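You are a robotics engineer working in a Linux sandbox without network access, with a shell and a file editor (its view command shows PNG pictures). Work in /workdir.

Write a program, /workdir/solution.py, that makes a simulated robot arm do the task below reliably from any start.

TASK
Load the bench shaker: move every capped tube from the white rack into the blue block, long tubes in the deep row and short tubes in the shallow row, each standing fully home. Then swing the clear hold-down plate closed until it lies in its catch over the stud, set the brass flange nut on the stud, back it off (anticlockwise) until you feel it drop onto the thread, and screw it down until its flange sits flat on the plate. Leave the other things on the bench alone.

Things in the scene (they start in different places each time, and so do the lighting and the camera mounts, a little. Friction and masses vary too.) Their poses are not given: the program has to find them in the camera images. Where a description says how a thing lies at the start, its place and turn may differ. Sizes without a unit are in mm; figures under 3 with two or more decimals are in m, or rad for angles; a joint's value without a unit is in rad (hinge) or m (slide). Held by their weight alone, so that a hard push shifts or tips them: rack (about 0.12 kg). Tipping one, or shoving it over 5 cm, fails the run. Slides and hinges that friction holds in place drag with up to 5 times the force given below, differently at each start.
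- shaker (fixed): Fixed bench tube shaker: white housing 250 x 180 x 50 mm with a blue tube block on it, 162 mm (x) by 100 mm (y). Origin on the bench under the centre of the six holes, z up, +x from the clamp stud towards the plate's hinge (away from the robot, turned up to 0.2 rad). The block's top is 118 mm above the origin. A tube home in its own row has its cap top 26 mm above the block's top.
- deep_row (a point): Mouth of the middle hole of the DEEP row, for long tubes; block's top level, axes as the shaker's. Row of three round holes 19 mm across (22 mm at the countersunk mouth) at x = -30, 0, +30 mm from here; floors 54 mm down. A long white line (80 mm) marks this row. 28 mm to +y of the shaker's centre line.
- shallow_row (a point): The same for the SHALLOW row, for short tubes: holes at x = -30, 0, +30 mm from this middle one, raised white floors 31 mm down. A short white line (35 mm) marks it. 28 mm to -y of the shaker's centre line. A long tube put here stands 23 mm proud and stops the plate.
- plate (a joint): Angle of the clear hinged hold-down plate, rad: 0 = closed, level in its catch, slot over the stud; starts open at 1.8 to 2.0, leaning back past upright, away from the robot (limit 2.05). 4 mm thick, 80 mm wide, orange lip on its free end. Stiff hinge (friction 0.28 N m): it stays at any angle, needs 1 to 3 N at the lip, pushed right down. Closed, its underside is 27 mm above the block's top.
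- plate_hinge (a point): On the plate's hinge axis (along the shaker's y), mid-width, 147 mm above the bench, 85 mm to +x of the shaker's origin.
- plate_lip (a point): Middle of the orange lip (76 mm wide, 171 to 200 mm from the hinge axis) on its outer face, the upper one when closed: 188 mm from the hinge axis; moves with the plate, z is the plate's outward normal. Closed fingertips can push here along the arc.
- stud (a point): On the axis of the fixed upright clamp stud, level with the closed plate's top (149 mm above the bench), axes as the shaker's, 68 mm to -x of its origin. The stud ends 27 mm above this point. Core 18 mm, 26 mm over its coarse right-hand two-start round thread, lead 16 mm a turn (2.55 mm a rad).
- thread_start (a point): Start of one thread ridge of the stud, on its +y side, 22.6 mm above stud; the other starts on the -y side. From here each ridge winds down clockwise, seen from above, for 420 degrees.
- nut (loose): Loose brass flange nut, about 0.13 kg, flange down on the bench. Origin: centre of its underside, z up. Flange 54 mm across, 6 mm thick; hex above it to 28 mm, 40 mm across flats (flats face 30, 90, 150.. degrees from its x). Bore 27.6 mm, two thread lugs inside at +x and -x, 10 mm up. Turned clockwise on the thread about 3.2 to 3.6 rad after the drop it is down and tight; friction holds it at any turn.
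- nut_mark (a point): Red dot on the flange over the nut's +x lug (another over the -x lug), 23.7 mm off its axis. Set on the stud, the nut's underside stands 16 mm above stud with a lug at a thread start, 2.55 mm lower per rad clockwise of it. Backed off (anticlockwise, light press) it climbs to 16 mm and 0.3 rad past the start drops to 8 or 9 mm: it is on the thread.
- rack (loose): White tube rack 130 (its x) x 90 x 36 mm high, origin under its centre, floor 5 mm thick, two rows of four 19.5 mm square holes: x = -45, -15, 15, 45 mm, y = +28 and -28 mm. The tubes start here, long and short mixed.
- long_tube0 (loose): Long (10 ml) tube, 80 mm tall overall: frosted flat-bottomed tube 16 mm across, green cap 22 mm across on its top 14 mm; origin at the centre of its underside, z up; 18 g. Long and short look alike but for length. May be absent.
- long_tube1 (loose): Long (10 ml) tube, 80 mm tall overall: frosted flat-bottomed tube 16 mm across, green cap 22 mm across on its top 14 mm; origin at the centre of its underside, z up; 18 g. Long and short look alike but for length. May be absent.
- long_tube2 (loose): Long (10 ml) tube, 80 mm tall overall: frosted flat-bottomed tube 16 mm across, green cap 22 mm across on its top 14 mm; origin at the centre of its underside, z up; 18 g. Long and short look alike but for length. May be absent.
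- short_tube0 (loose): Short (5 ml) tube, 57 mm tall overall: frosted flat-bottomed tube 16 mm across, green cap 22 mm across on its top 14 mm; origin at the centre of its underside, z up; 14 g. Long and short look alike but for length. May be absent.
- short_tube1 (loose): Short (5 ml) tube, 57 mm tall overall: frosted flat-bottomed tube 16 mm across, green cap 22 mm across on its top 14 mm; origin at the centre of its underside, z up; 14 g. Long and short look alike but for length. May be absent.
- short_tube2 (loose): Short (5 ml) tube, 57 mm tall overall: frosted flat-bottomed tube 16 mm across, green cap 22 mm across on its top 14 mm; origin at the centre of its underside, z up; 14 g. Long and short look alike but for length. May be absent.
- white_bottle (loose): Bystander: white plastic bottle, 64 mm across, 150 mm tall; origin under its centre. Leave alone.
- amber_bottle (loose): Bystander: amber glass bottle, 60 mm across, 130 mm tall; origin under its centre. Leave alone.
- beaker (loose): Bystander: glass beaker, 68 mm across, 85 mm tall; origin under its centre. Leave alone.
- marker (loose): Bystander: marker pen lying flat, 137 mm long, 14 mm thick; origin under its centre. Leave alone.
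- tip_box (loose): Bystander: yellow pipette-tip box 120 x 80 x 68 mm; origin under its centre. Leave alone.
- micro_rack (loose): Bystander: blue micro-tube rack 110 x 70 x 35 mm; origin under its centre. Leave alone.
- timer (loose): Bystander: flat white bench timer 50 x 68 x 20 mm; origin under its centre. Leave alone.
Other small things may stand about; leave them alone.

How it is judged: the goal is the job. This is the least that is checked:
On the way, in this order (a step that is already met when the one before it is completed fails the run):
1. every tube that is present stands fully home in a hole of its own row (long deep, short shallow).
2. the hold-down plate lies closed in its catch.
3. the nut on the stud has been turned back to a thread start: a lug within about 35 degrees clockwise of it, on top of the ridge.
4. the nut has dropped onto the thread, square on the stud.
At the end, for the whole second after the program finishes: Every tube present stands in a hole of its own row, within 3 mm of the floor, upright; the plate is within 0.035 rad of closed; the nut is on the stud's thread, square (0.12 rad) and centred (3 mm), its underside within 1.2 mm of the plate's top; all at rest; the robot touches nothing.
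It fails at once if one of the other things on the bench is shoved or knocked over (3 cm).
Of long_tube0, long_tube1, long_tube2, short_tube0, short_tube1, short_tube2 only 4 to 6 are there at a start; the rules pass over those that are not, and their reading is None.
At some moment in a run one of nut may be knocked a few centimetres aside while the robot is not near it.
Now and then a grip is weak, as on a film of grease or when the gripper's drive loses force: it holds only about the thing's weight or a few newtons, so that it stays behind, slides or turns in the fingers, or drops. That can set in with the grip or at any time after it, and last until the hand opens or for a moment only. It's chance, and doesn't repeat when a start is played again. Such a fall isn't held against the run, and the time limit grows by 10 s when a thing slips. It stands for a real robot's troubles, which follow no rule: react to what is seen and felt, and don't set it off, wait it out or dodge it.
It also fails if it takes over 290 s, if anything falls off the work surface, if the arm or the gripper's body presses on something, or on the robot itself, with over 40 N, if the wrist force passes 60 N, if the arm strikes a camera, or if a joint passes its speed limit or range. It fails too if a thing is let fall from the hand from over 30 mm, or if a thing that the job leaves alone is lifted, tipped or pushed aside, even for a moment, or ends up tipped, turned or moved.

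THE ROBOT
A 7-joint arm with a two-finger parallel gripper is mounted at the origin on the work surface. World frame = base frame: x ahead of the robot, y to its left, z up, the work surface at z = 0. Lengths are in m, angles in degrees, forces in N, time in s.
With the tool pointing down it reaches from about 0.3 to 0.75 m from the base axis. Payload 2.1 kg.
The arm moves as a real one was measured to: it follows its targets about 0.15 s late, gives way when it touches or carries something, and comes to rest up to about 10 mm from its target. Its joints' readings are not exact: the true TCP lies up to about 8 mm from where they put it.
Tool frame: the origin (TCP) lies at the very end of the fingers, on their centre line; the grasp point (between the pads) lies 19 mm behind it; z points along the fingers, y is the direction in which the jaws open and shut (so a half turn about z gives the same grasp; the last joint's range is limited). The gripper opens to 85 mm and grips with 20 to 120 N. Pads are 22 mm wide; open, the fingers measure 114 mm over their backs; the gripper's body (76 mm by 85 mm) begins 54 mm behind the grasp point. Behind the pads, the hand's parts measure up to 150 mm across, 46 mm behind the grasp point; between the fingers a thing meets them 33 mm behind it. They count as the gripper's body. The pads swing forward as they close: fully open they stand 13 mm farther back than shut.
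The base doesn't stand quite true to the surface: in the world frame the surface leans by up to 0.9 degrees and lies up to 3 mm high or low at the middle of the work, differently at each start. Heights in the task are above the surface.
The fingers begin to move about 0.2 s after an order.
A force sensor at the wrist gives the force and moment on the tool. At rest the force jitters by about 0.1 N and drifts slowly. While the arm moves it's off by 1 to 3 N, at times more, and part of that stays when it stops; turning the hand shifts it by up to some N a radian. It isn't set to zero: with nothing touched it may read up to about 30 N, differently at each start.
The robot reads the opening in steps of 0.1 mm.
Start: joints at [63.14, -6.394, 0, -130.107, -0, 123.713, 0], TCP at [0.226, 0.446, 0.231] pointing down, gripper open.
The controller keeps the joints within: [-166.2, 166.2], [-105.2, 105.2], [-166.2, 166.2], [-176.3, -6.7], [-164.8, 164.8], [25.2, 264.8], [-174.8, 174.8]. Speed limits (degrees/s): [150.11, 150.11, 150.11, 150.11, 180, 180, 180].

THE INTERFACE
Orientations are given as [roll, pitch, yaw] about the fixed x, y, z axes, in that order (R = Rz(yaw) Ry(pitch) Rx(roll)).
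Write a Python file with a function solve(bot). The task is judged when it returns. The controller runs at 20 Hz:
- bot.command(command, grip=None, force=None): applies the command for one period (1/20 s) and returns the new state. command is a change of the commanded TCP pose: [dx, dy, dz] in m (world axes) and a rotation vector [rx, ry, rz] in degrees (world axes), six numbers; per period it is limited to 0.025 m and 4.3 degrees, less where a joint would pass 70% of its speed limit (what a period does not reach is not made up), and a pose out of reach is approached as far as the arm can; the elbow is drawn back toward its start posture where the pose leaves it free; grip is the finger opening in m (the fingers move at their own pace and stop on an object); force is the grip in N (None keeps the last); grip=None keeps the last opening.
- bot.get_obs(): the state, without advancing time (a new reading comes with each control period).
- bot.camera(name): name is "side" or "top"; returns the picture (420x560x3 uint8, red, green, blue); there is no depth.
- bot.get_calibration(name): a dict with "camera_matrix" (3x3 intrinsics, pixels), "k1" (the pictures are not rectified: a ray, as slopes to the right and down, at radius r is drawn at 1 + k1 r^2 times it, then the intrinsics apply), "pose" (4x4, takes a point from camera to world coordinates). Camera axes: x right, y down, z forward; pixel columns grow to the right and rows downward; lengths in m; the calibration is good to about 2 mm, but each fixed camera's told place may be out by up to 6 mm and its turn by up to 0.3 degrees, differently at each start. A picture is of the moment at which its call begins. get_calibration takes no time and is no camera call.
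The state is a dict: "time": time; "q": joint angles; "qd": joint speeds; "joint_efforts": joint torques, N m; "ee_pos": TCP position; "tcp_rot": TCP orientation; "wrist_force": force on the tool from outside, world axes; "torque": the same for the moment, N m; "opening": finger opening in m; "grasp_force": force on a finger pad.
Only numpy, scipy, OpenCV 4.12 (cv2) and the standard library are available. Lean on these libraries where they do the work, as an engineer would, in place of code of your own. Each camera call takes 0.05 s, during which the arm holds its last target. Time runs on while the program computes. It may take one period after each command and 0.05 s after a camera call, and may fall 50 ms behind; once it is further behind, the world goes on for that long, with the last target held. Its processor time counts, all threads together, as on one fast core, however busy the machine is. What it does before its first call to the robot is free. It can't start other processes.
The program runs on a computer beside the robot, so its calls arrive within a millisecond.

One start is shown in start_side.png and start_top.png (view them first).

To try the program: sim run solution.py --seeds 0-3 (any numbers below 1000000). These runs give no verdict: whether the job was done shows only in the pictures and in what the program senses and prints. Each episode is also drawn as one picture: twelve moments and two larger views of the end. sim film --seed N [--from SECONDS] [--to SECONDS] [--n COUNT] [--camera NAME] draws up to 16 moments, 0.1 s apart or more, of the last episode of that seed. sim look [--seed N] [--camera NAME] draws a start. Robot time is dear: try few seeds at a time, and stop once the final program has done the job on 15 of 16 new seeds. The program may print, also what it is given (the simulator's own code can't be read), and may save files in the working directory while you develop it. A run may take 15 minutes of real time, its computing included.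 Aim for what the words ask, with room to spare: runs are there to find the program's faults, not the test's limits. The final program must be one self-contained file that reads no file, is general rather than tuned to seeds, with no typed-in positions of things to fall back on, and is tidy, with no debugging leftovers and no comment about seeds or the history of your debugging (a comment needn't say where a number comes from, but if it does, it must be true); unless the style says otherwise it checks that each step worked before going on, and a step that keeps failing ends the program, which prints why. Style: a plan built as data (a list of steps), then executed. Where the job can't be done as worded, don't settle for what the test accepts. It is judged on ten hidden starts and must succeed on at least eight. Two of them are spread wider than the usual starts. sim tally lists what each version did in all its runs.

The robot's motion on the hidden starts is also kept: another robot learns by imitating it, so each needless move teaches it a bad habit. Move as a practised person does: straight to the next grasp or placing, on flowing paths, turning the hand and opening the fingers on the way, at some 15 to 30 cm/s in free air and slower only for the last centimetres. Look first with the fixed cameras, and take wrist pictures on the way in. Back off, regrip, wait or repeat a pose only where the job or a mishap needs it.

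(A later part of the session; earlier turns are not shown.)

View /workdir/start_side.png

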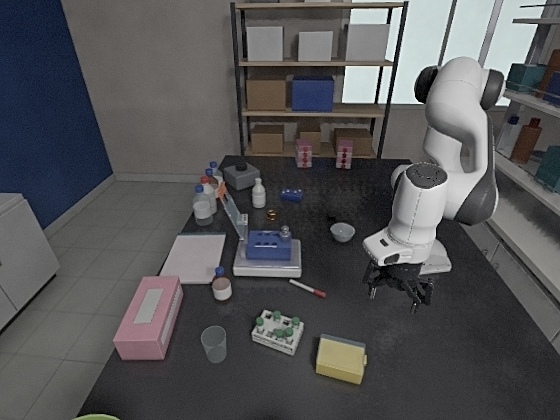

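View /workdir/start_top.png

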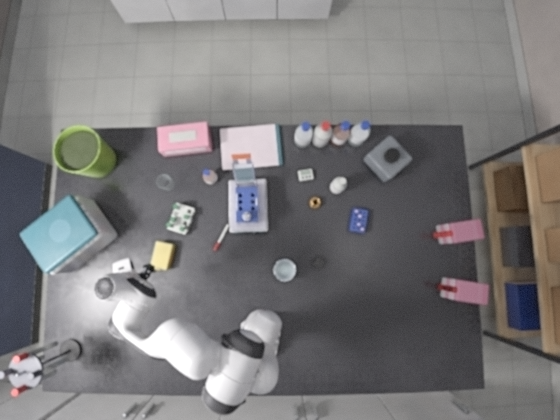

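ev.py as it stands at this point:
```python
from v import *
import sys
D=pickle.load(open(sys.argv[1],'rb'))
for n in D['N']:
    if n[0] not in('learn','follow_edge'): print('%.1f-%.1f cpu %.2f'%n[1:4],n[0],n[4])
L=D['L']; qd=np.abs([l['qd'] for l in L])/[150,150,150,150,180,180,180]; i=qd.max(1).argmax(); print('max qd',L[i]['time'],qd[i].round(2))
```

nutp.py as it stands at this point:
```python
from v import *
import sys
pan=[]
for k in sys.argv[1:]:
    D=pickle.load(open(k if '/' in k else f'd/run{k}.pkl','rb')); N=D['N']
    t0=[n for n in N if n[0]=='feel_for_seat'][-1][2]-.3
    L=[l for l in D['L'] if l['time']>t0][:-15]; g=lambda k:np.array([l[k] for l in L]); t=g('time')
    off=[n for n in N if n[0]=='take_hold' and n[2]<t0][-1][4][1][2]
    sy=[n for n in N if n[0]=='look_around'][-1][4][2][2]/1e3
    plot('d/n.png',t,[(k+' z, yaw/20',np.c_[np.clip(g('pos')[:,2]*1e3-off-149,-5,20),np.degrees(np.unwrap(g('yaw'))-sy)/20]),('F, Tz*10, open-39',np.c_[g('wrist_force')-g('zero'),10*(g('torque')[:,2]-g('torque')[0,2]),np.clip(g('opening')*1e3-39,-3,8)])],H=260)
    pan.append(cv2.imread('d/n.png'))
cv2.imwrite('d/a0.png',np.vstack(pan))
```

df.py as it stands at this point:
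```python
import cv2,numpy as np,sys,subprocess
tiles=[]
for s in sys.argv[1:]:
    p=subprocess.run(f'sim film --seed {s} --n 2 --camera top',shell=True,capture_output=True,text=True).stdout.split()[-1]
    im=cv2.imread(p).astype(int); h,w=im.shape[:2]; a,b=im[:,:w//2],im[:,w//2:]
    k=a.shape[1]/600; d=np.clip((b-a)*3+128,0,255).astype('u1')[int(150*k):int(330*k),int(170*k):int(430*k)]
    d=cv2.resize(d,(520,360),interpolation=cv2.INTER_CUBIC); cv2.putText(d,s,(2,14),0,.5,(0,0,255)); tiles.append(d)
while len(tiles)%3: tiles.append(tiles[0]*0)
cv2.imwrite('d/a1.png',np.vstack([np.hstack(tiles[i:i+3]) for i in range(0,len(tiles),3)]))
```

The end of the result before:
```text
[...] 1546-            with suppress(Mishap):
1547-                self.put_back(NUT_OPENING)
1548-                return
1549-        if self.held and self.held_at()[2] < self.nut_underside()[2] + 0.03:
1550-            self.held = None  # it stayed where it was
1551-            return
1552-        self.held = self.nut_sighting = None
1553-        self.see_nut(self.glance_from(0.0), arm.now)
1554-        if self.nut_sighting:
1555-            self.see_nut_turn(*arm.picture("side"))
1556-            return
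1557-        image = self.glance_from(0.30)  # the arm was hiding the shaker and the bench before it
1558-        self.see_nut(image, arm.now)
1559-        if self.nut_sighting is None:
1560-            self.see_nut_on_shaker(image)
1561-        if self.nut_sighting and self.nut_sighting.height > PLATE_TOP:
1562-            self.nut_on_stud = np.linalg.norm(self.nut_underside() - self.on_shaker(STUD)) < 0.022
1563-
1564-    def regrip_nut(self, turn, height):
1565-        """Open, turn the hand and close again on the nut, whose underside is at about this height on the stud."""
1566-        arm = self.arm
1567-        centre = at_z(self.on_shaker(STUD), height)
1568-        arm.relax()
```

```bash
cd /workdir && awk 'length>120' solution.py; md5sum solution.py; sim run solution.py --seeds 507 | grep -v -E "printed:"; sed -i "s/^    if k=='d'.*$//" nut_h.py; (cat solution.py; echo "TAG='nut'"; cat hook.py nut_h.py rec.py) > e8.py; sim run e8.py --seeds 4 | grep -v printed; python3 ev.py d/nut4.pkl | grep -v see_nut | tail -12; python3 nutp.py d/nut4.pkl
```

View /workdir/d/a0.png

```text
a208dcde778f4695d2dfcf80c57c9022  solution.py
seed 507: ran (62.34 s, 0.09 s of it while the program computed)
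  peaks (forces smoothed over 0.04 s; joint_speed as a share of its limit): {'wrist_N': 14.86, 'joint_speed': 0.55}
    set the nut on the stud: the fingers closed to 30 mm
    The shaker is loaded and clamped.
seed 507 drawn, picture: /workdir/pics/film_170_507.png
1 run
seed 4: ran (35.27 s, 0.17 s of it while the program computed)
  peaks (forces smoothed over 0.04 s; joint_speed as a share of its limit): {'wrist_N': 14.47, 'joint_speed': 0.42}
      t=17.17 set the nut on the stud: test 2
    The shaker is loaded and clamped.
    saved d/nut4.pkl
seed 4 drawn, picture: /workdir/pics/film_171_4.png
1 run
15.0-16.0 cpu 0.05 sink (True, [-2.7, -0.6, 6.6])
15.0-16.0 cpu 0.05 feel_for_seat (True, [-68.2, 1.1, 160.6])
12.4-16.0 cpu 0.27 set_nut None
0.0-17.2 cpu 0.00 MISHAP ('test 2',)
22.8-24.0 cpu 0.06 sink (True, [-1.1, 2.0, 7.7])
24.0-24.3 cpu 0.02 take_hold (43.6, [-1.2, 0.0, 6.5], 0.6)
20.2-24.3 cpu 0.22 square_nut None
20.2-26.2 cpu 0.33 back_off_nut ([-66.9, -0.8, 157.8], 82)
31.5-31.9 cpu 0.02 take_hold (43.0, [2.9, 0.0, 11.8], 1.1)
29.8-31.9 cpu 0.10 regrip_nut None
26.2-32.7 cpu 0.34 screw_down_nut ([-67.8, 0.4, 148.9], -119)
max qd 27.7167 [0.   0.   0.   0.   0.   0.   0.42]
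```

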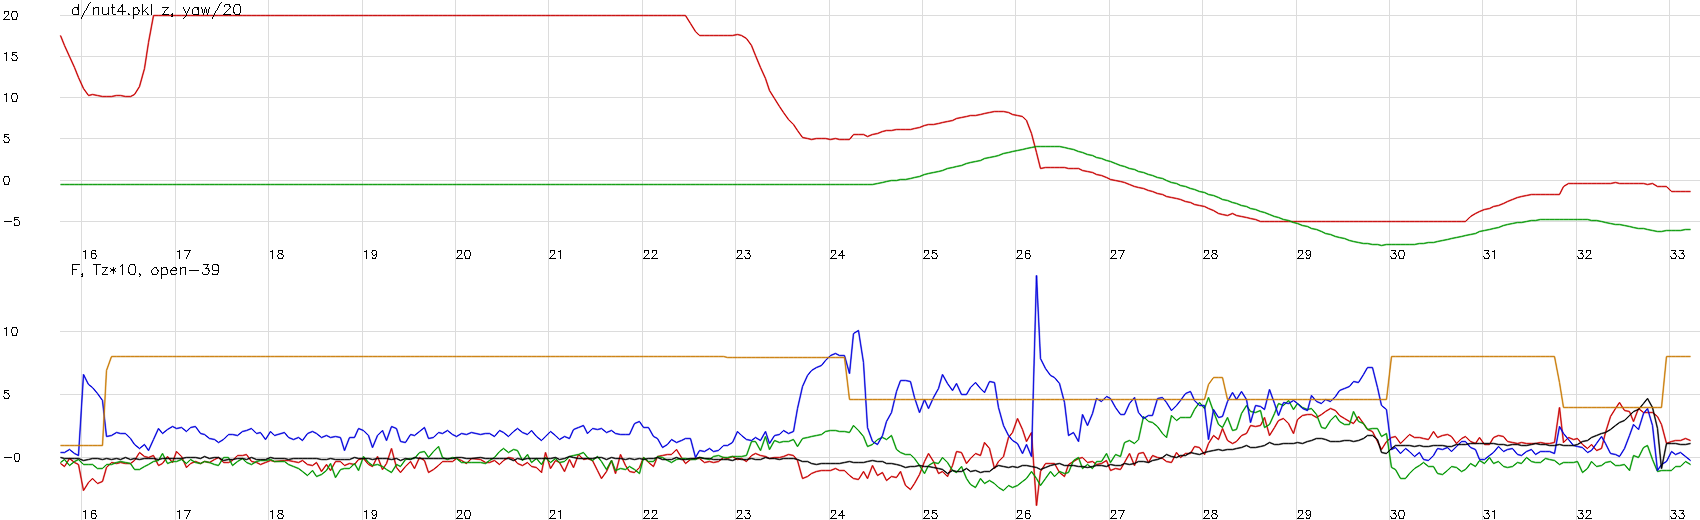

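```bash
cd /workdir && sim run solution.py --seeds 600-605 | grep -v -E "printed:|drawn"
```

```text
seed 600: ran (65.38 s, 0.08 s of it while the program computed)
  peaks (forces smoothed over 0.04 s; joint_speed as a share of its limit): {'wrist_N': 15.74, 'joint_speed': 0.42}
    The shaker is loaded and clamped.
seed 601: ran (57.44 s, 0.09 s of it while the program computed)
  peaks (forces smoothed over 0.04 s; joint_speed as a share of its limit): {'wrist_N': 13.83, 'joint_speed': 0.42}
    set the nut on the stud: the grip is weak
    The shaker is loaded and clamped.
seed 602: ran (59.89 s, 0.09 s of it while the program computed)
  peaks (forces smoothed over 0.04 s; joint_speed as a share of its limit): {'wrist_N': 15.25, 'joint_speed': 0.42}
    The shaker is loaded and clamped.
seed 603: ran (54.79 s, 0.09 s of it while the program computed)
  peaks (forces smoothed over 0.04 s; joint_speed as a share of its limit): {'wrist_N': 15.63, 'joint_speed': 0.45}
    The shaker is loaded and clamped.
seed 604: ran (70.63 s, 0.07 s of it while the program computed)
  peaks (forces smoothed over 0.04 s; joint_speed as a share of its limit): {'wrist_N': 15.0, 'joint_speed': 0.42}
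    move long tube 2: the grip is weak
    The shaker is loaded and clamped.
seed 605: ran (66.68 s, 0.08 s of it while the program computed)
  peaks (forces smoothed over 0.04 s; joint_speed as a share of its limit): {'wrist_N': 13.83, 'joint_speed': 0.42}
    set the nut on the stud: the grip is weak
    The shaker is loaded and clamped.
6 run
```

```bash
cd /workdir && sim run solution.py --seeds 606-610 | grep -v -E "printed:|drawn"
```

```text
seed 606: ran (64.26 s, 0.06 s of it while the program computed)
  peaks (forces smoothed over 0.04 s; joint_speed as a share of its limit): {'wrist_N': 15.78, 'joint_speed': 0.42}
    The shaker is loaded and clamped.
seed 607: ran (55.58 s, 0.12 s of it while the program computed)
  peaks (forces smoothed over 0.04 s; joint_speed as a share of its limit): {'wrist_N': 16.24, 'joint_speed': 0.42}
    move long tube 1: the grip is weak
    The shaker is loaded and clamped.
seed 608: ran (54.42 s, 0.07 s of it while the program computed)
  peaks (forces smoothed over 0.04 s; joint_speed as a share of its limit): {'wrist_N': 13.88, 'joint_speed': 0.42}
    The shaker is loaded and clamped.
seed 609: ran (65.93 s, 0.07 s of it while the program computed)
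  peaks (forces smoothed over 0.04 s; joint_speed as a share of its limit): {'wrist_N': 14.52, 'joint_speed': 0.49}
    set the nut on the stud: the grip is weak
    The shaker is loaded and clamped.
seed 610: ran (59.05 s, 0.1 s of it while the program computed)
  peaks (forces smoothed over 0.04 s; joint_speed as a share of its limit): {'wrist_N': 13.76, 'joint_speed': 0.42}
    The shaker is loaded and clamped.
5 run
```

```bash
cd /workdir && sim run solution.py --seeds 611-615 | grep -v -E "printed:|drawn"; sim tally | tail -5; md5sum solution.py; python3 df.py $(seq 600 615); python3 - <<'E'
import cv2,glob,numpy as np
T=[]
for s in range(600,616):
    im=cv2.imread(glob.glob(f'/workdir/pics/film_*_{s}.png')[-1])
    t=cv2.resize(im[675+215:675+385,600+215:600+385],(390,390),interpolation=cv2.INTER_CUBIC); cv2.putText(t,str(s),(2,14),0,.5,(0,255,255)); T.append(t)
cv2.imwrite('/workdir/d/a0.png',np.vstack([np.hstack(T[i:i+4]) for i in range(0,16,4)]))
E
```

View /workdir/d/a0.png

View /workdir/d/a1.png

```text
seed 611: ran (51.73 s, 0.07 s of it while the program computed)
  peaks (forces smoothed over 0.04 s; joint_speed as a share of its limit): {'wrist_N': 14.28, 'joint_speed': 0.42}
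    The shaker is loaded and clamped.
seed 612: ran (62.68 s, 0.12 s of it while the program computed)
  peaks (forces smoothed over 0.04 s; joint_speed as a share of its limit): {'wrist_N': 16.1, 'joint_speed': 0.54}
    The shaker is loaded and clamped.
seed 613: ran (74.06 s, 0.11 s of it while the program computed)
  peaks (forces smoothed over 0.04 s; joint_speed as a share of its limit): {'wrist_N': 14.43, 'joint_speed': 0.42}
    The shaker is loaded and clamped.
seed 614: ran (60.03 s, 0.08 s of it while the program computed)
  peaks (forces smoothed over 0.04 s; joint_speed as a share of its limit): {'wrist_N': 14.51, 'joint_speed': 0.42}
    The shaker is loaded and clamped.
seed 615: ran (61.8 s, 0.05 s of it while the program computed)
  peaks (forces smoothed over 0.04 s; joint_speed as a share of its limit): {'wrist_N': 14.34, 'joint_speed': 0.42}
    The shaker is loaded and clamped.
5 run
version 31, solution.py: 16 runs, on seeds 400-415; peak wrist force 15 N, highest fall 1 mm, largest shift of a thing to be left alone 5 mm
version 32, solution.py: 12 runs, on seeds 410,500-510; peak wrist force 43 N, highest fall 1 mm, largest shift of a thing to be left alone 3 mm
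version 33, e10.py: 1 runs, on seeds 507; peak wrist force 15 N, highest fall 0 mm, largest shift of a thing to be left alone 0 mm
version 34, solution.py as it stands: 17 runs, on seeds 507,600-615; peak wrist force 16 N, highest fall 2 mm, largest shift of a thing to be left alone 1 mm
version 35, e8.py: 1 runs, on seeds 4; peak wrist force 14 N, highest fall 0 mm, largest shift of a thing to be left alone 0 mm
a208dcde778f4695d2dfcf80c57c9022  solution.py
```

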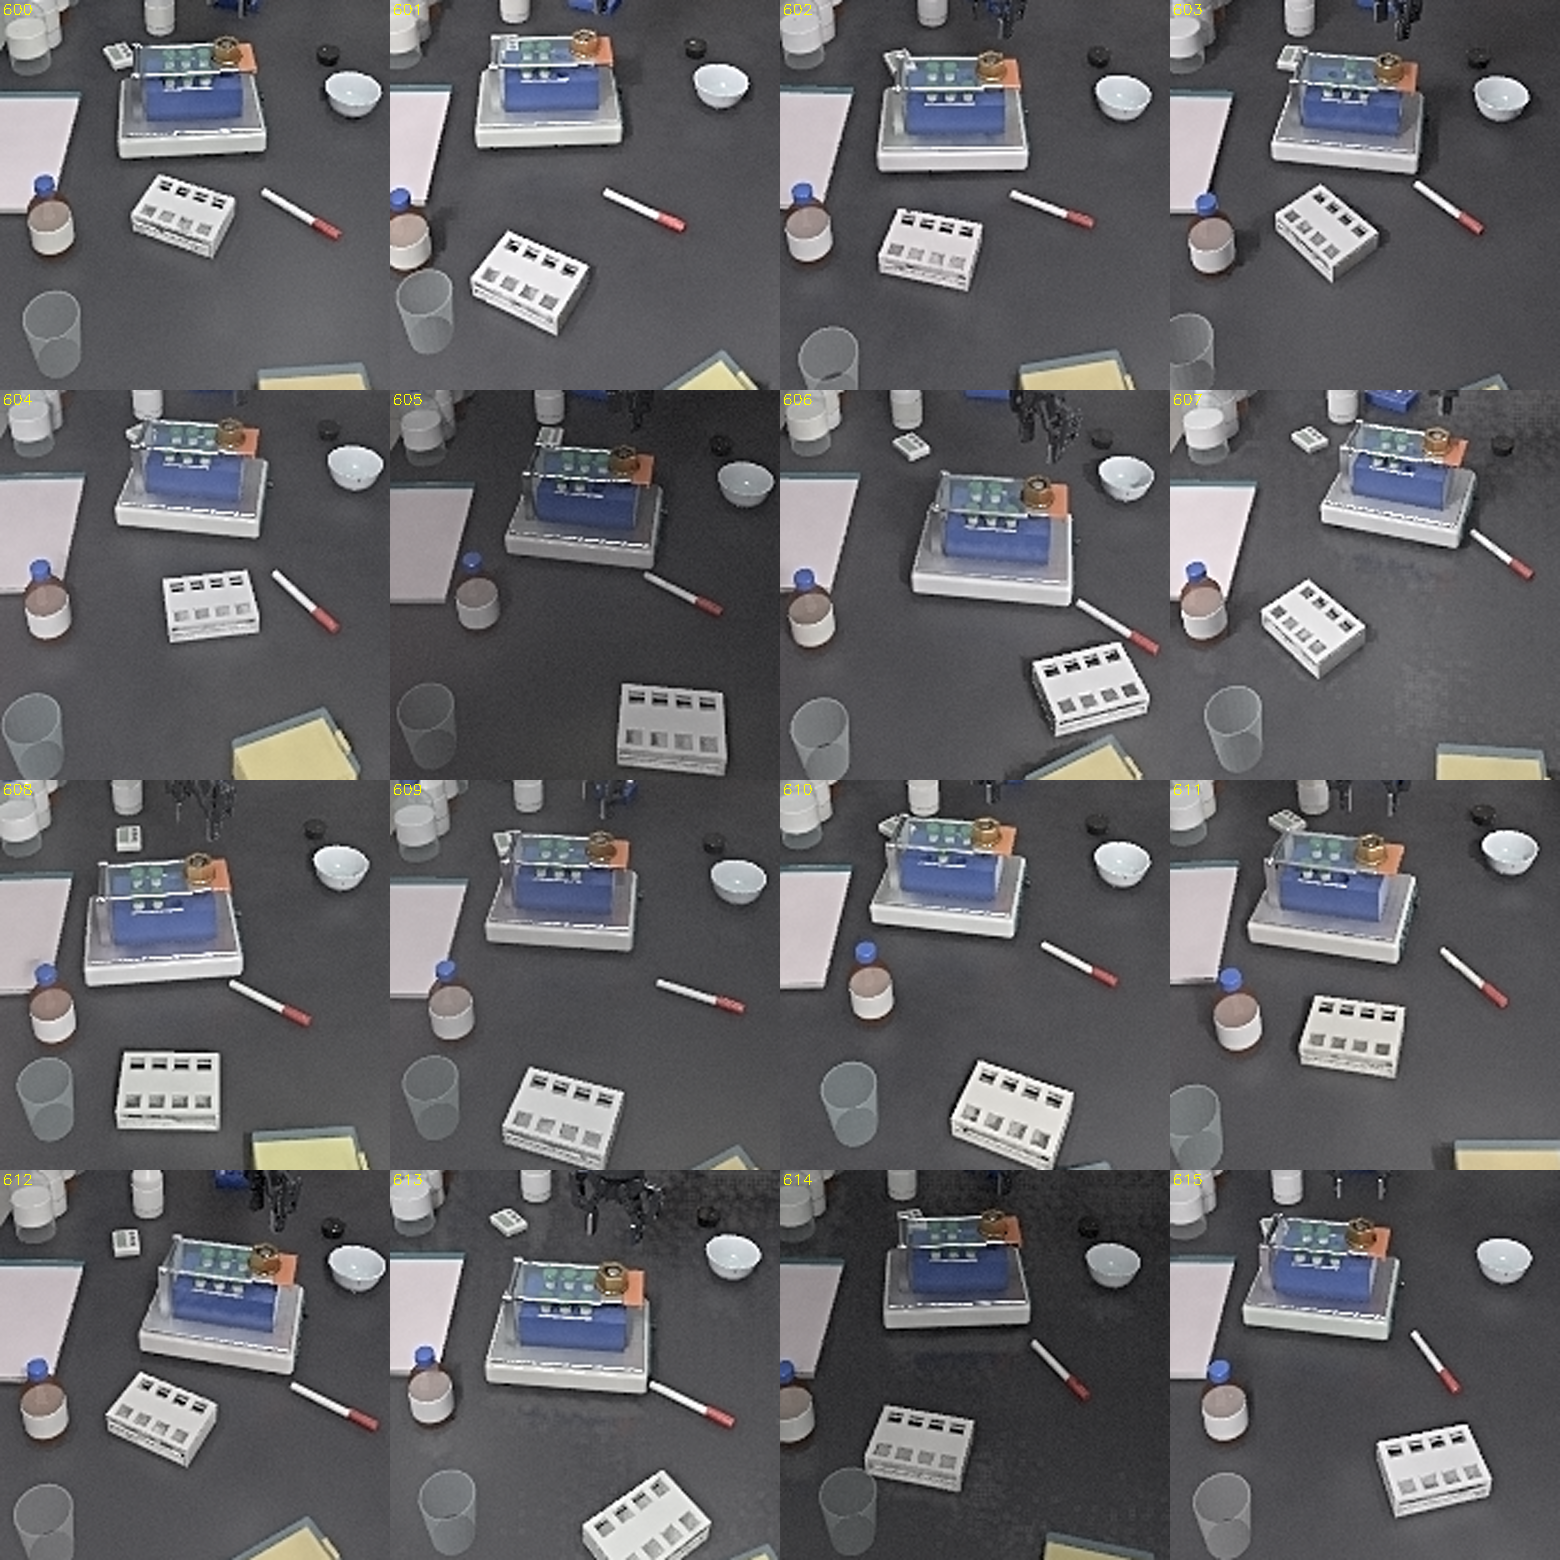

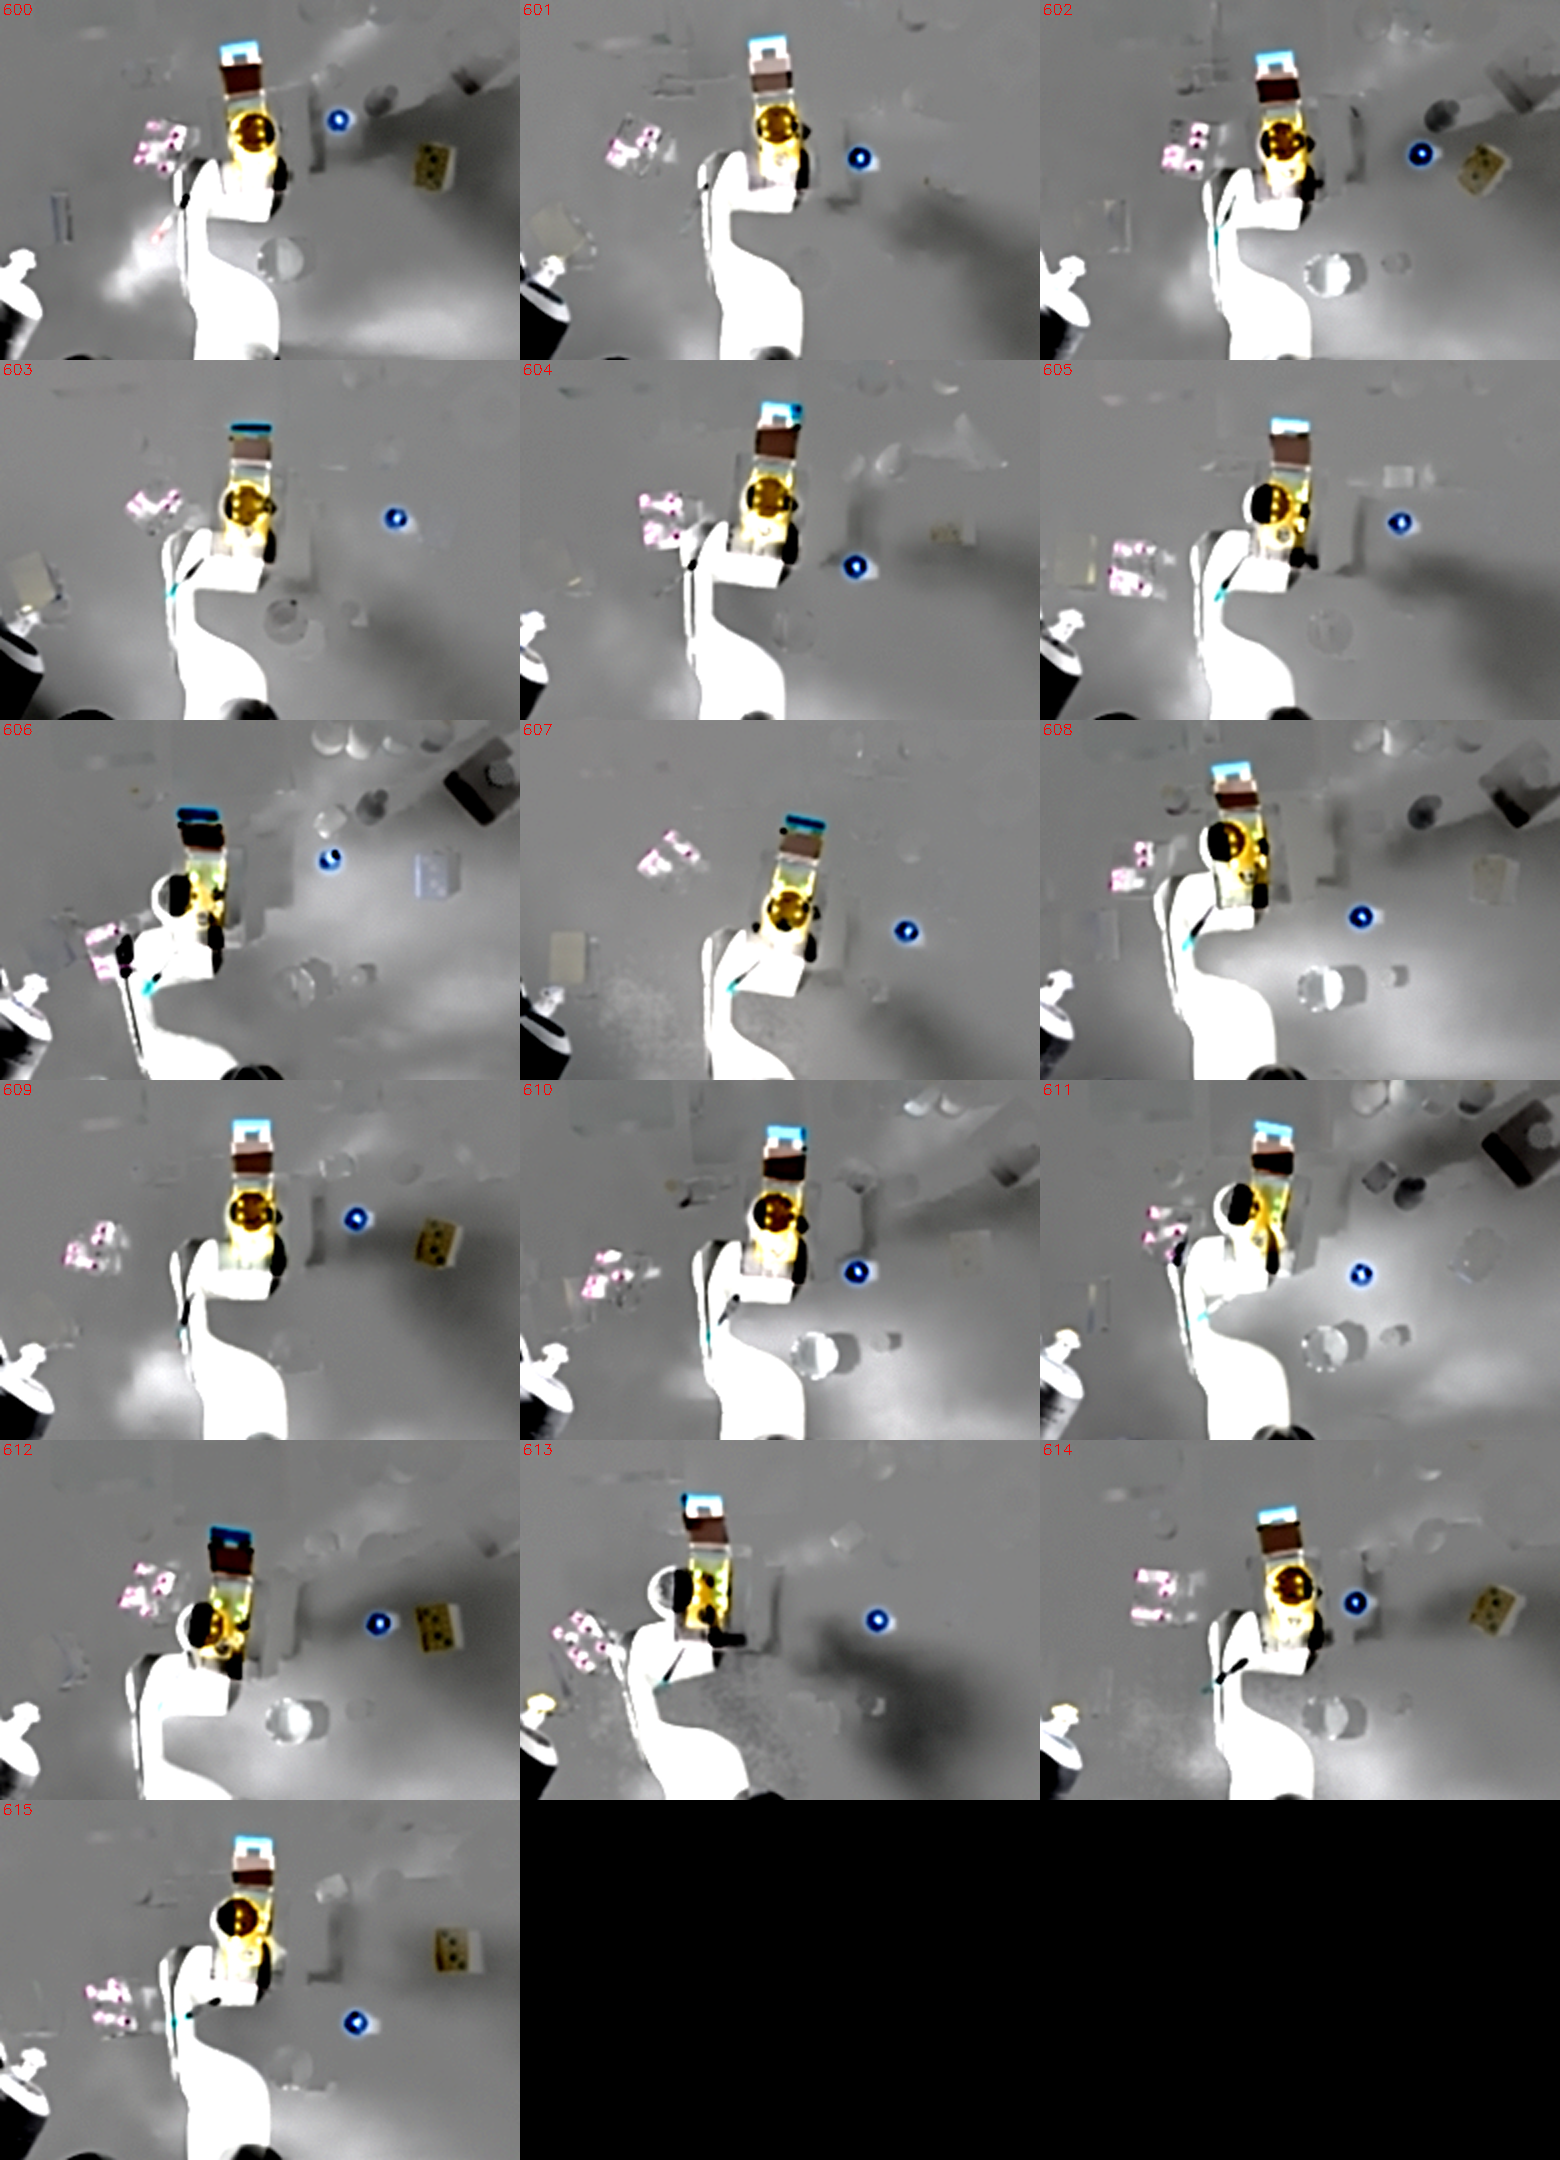

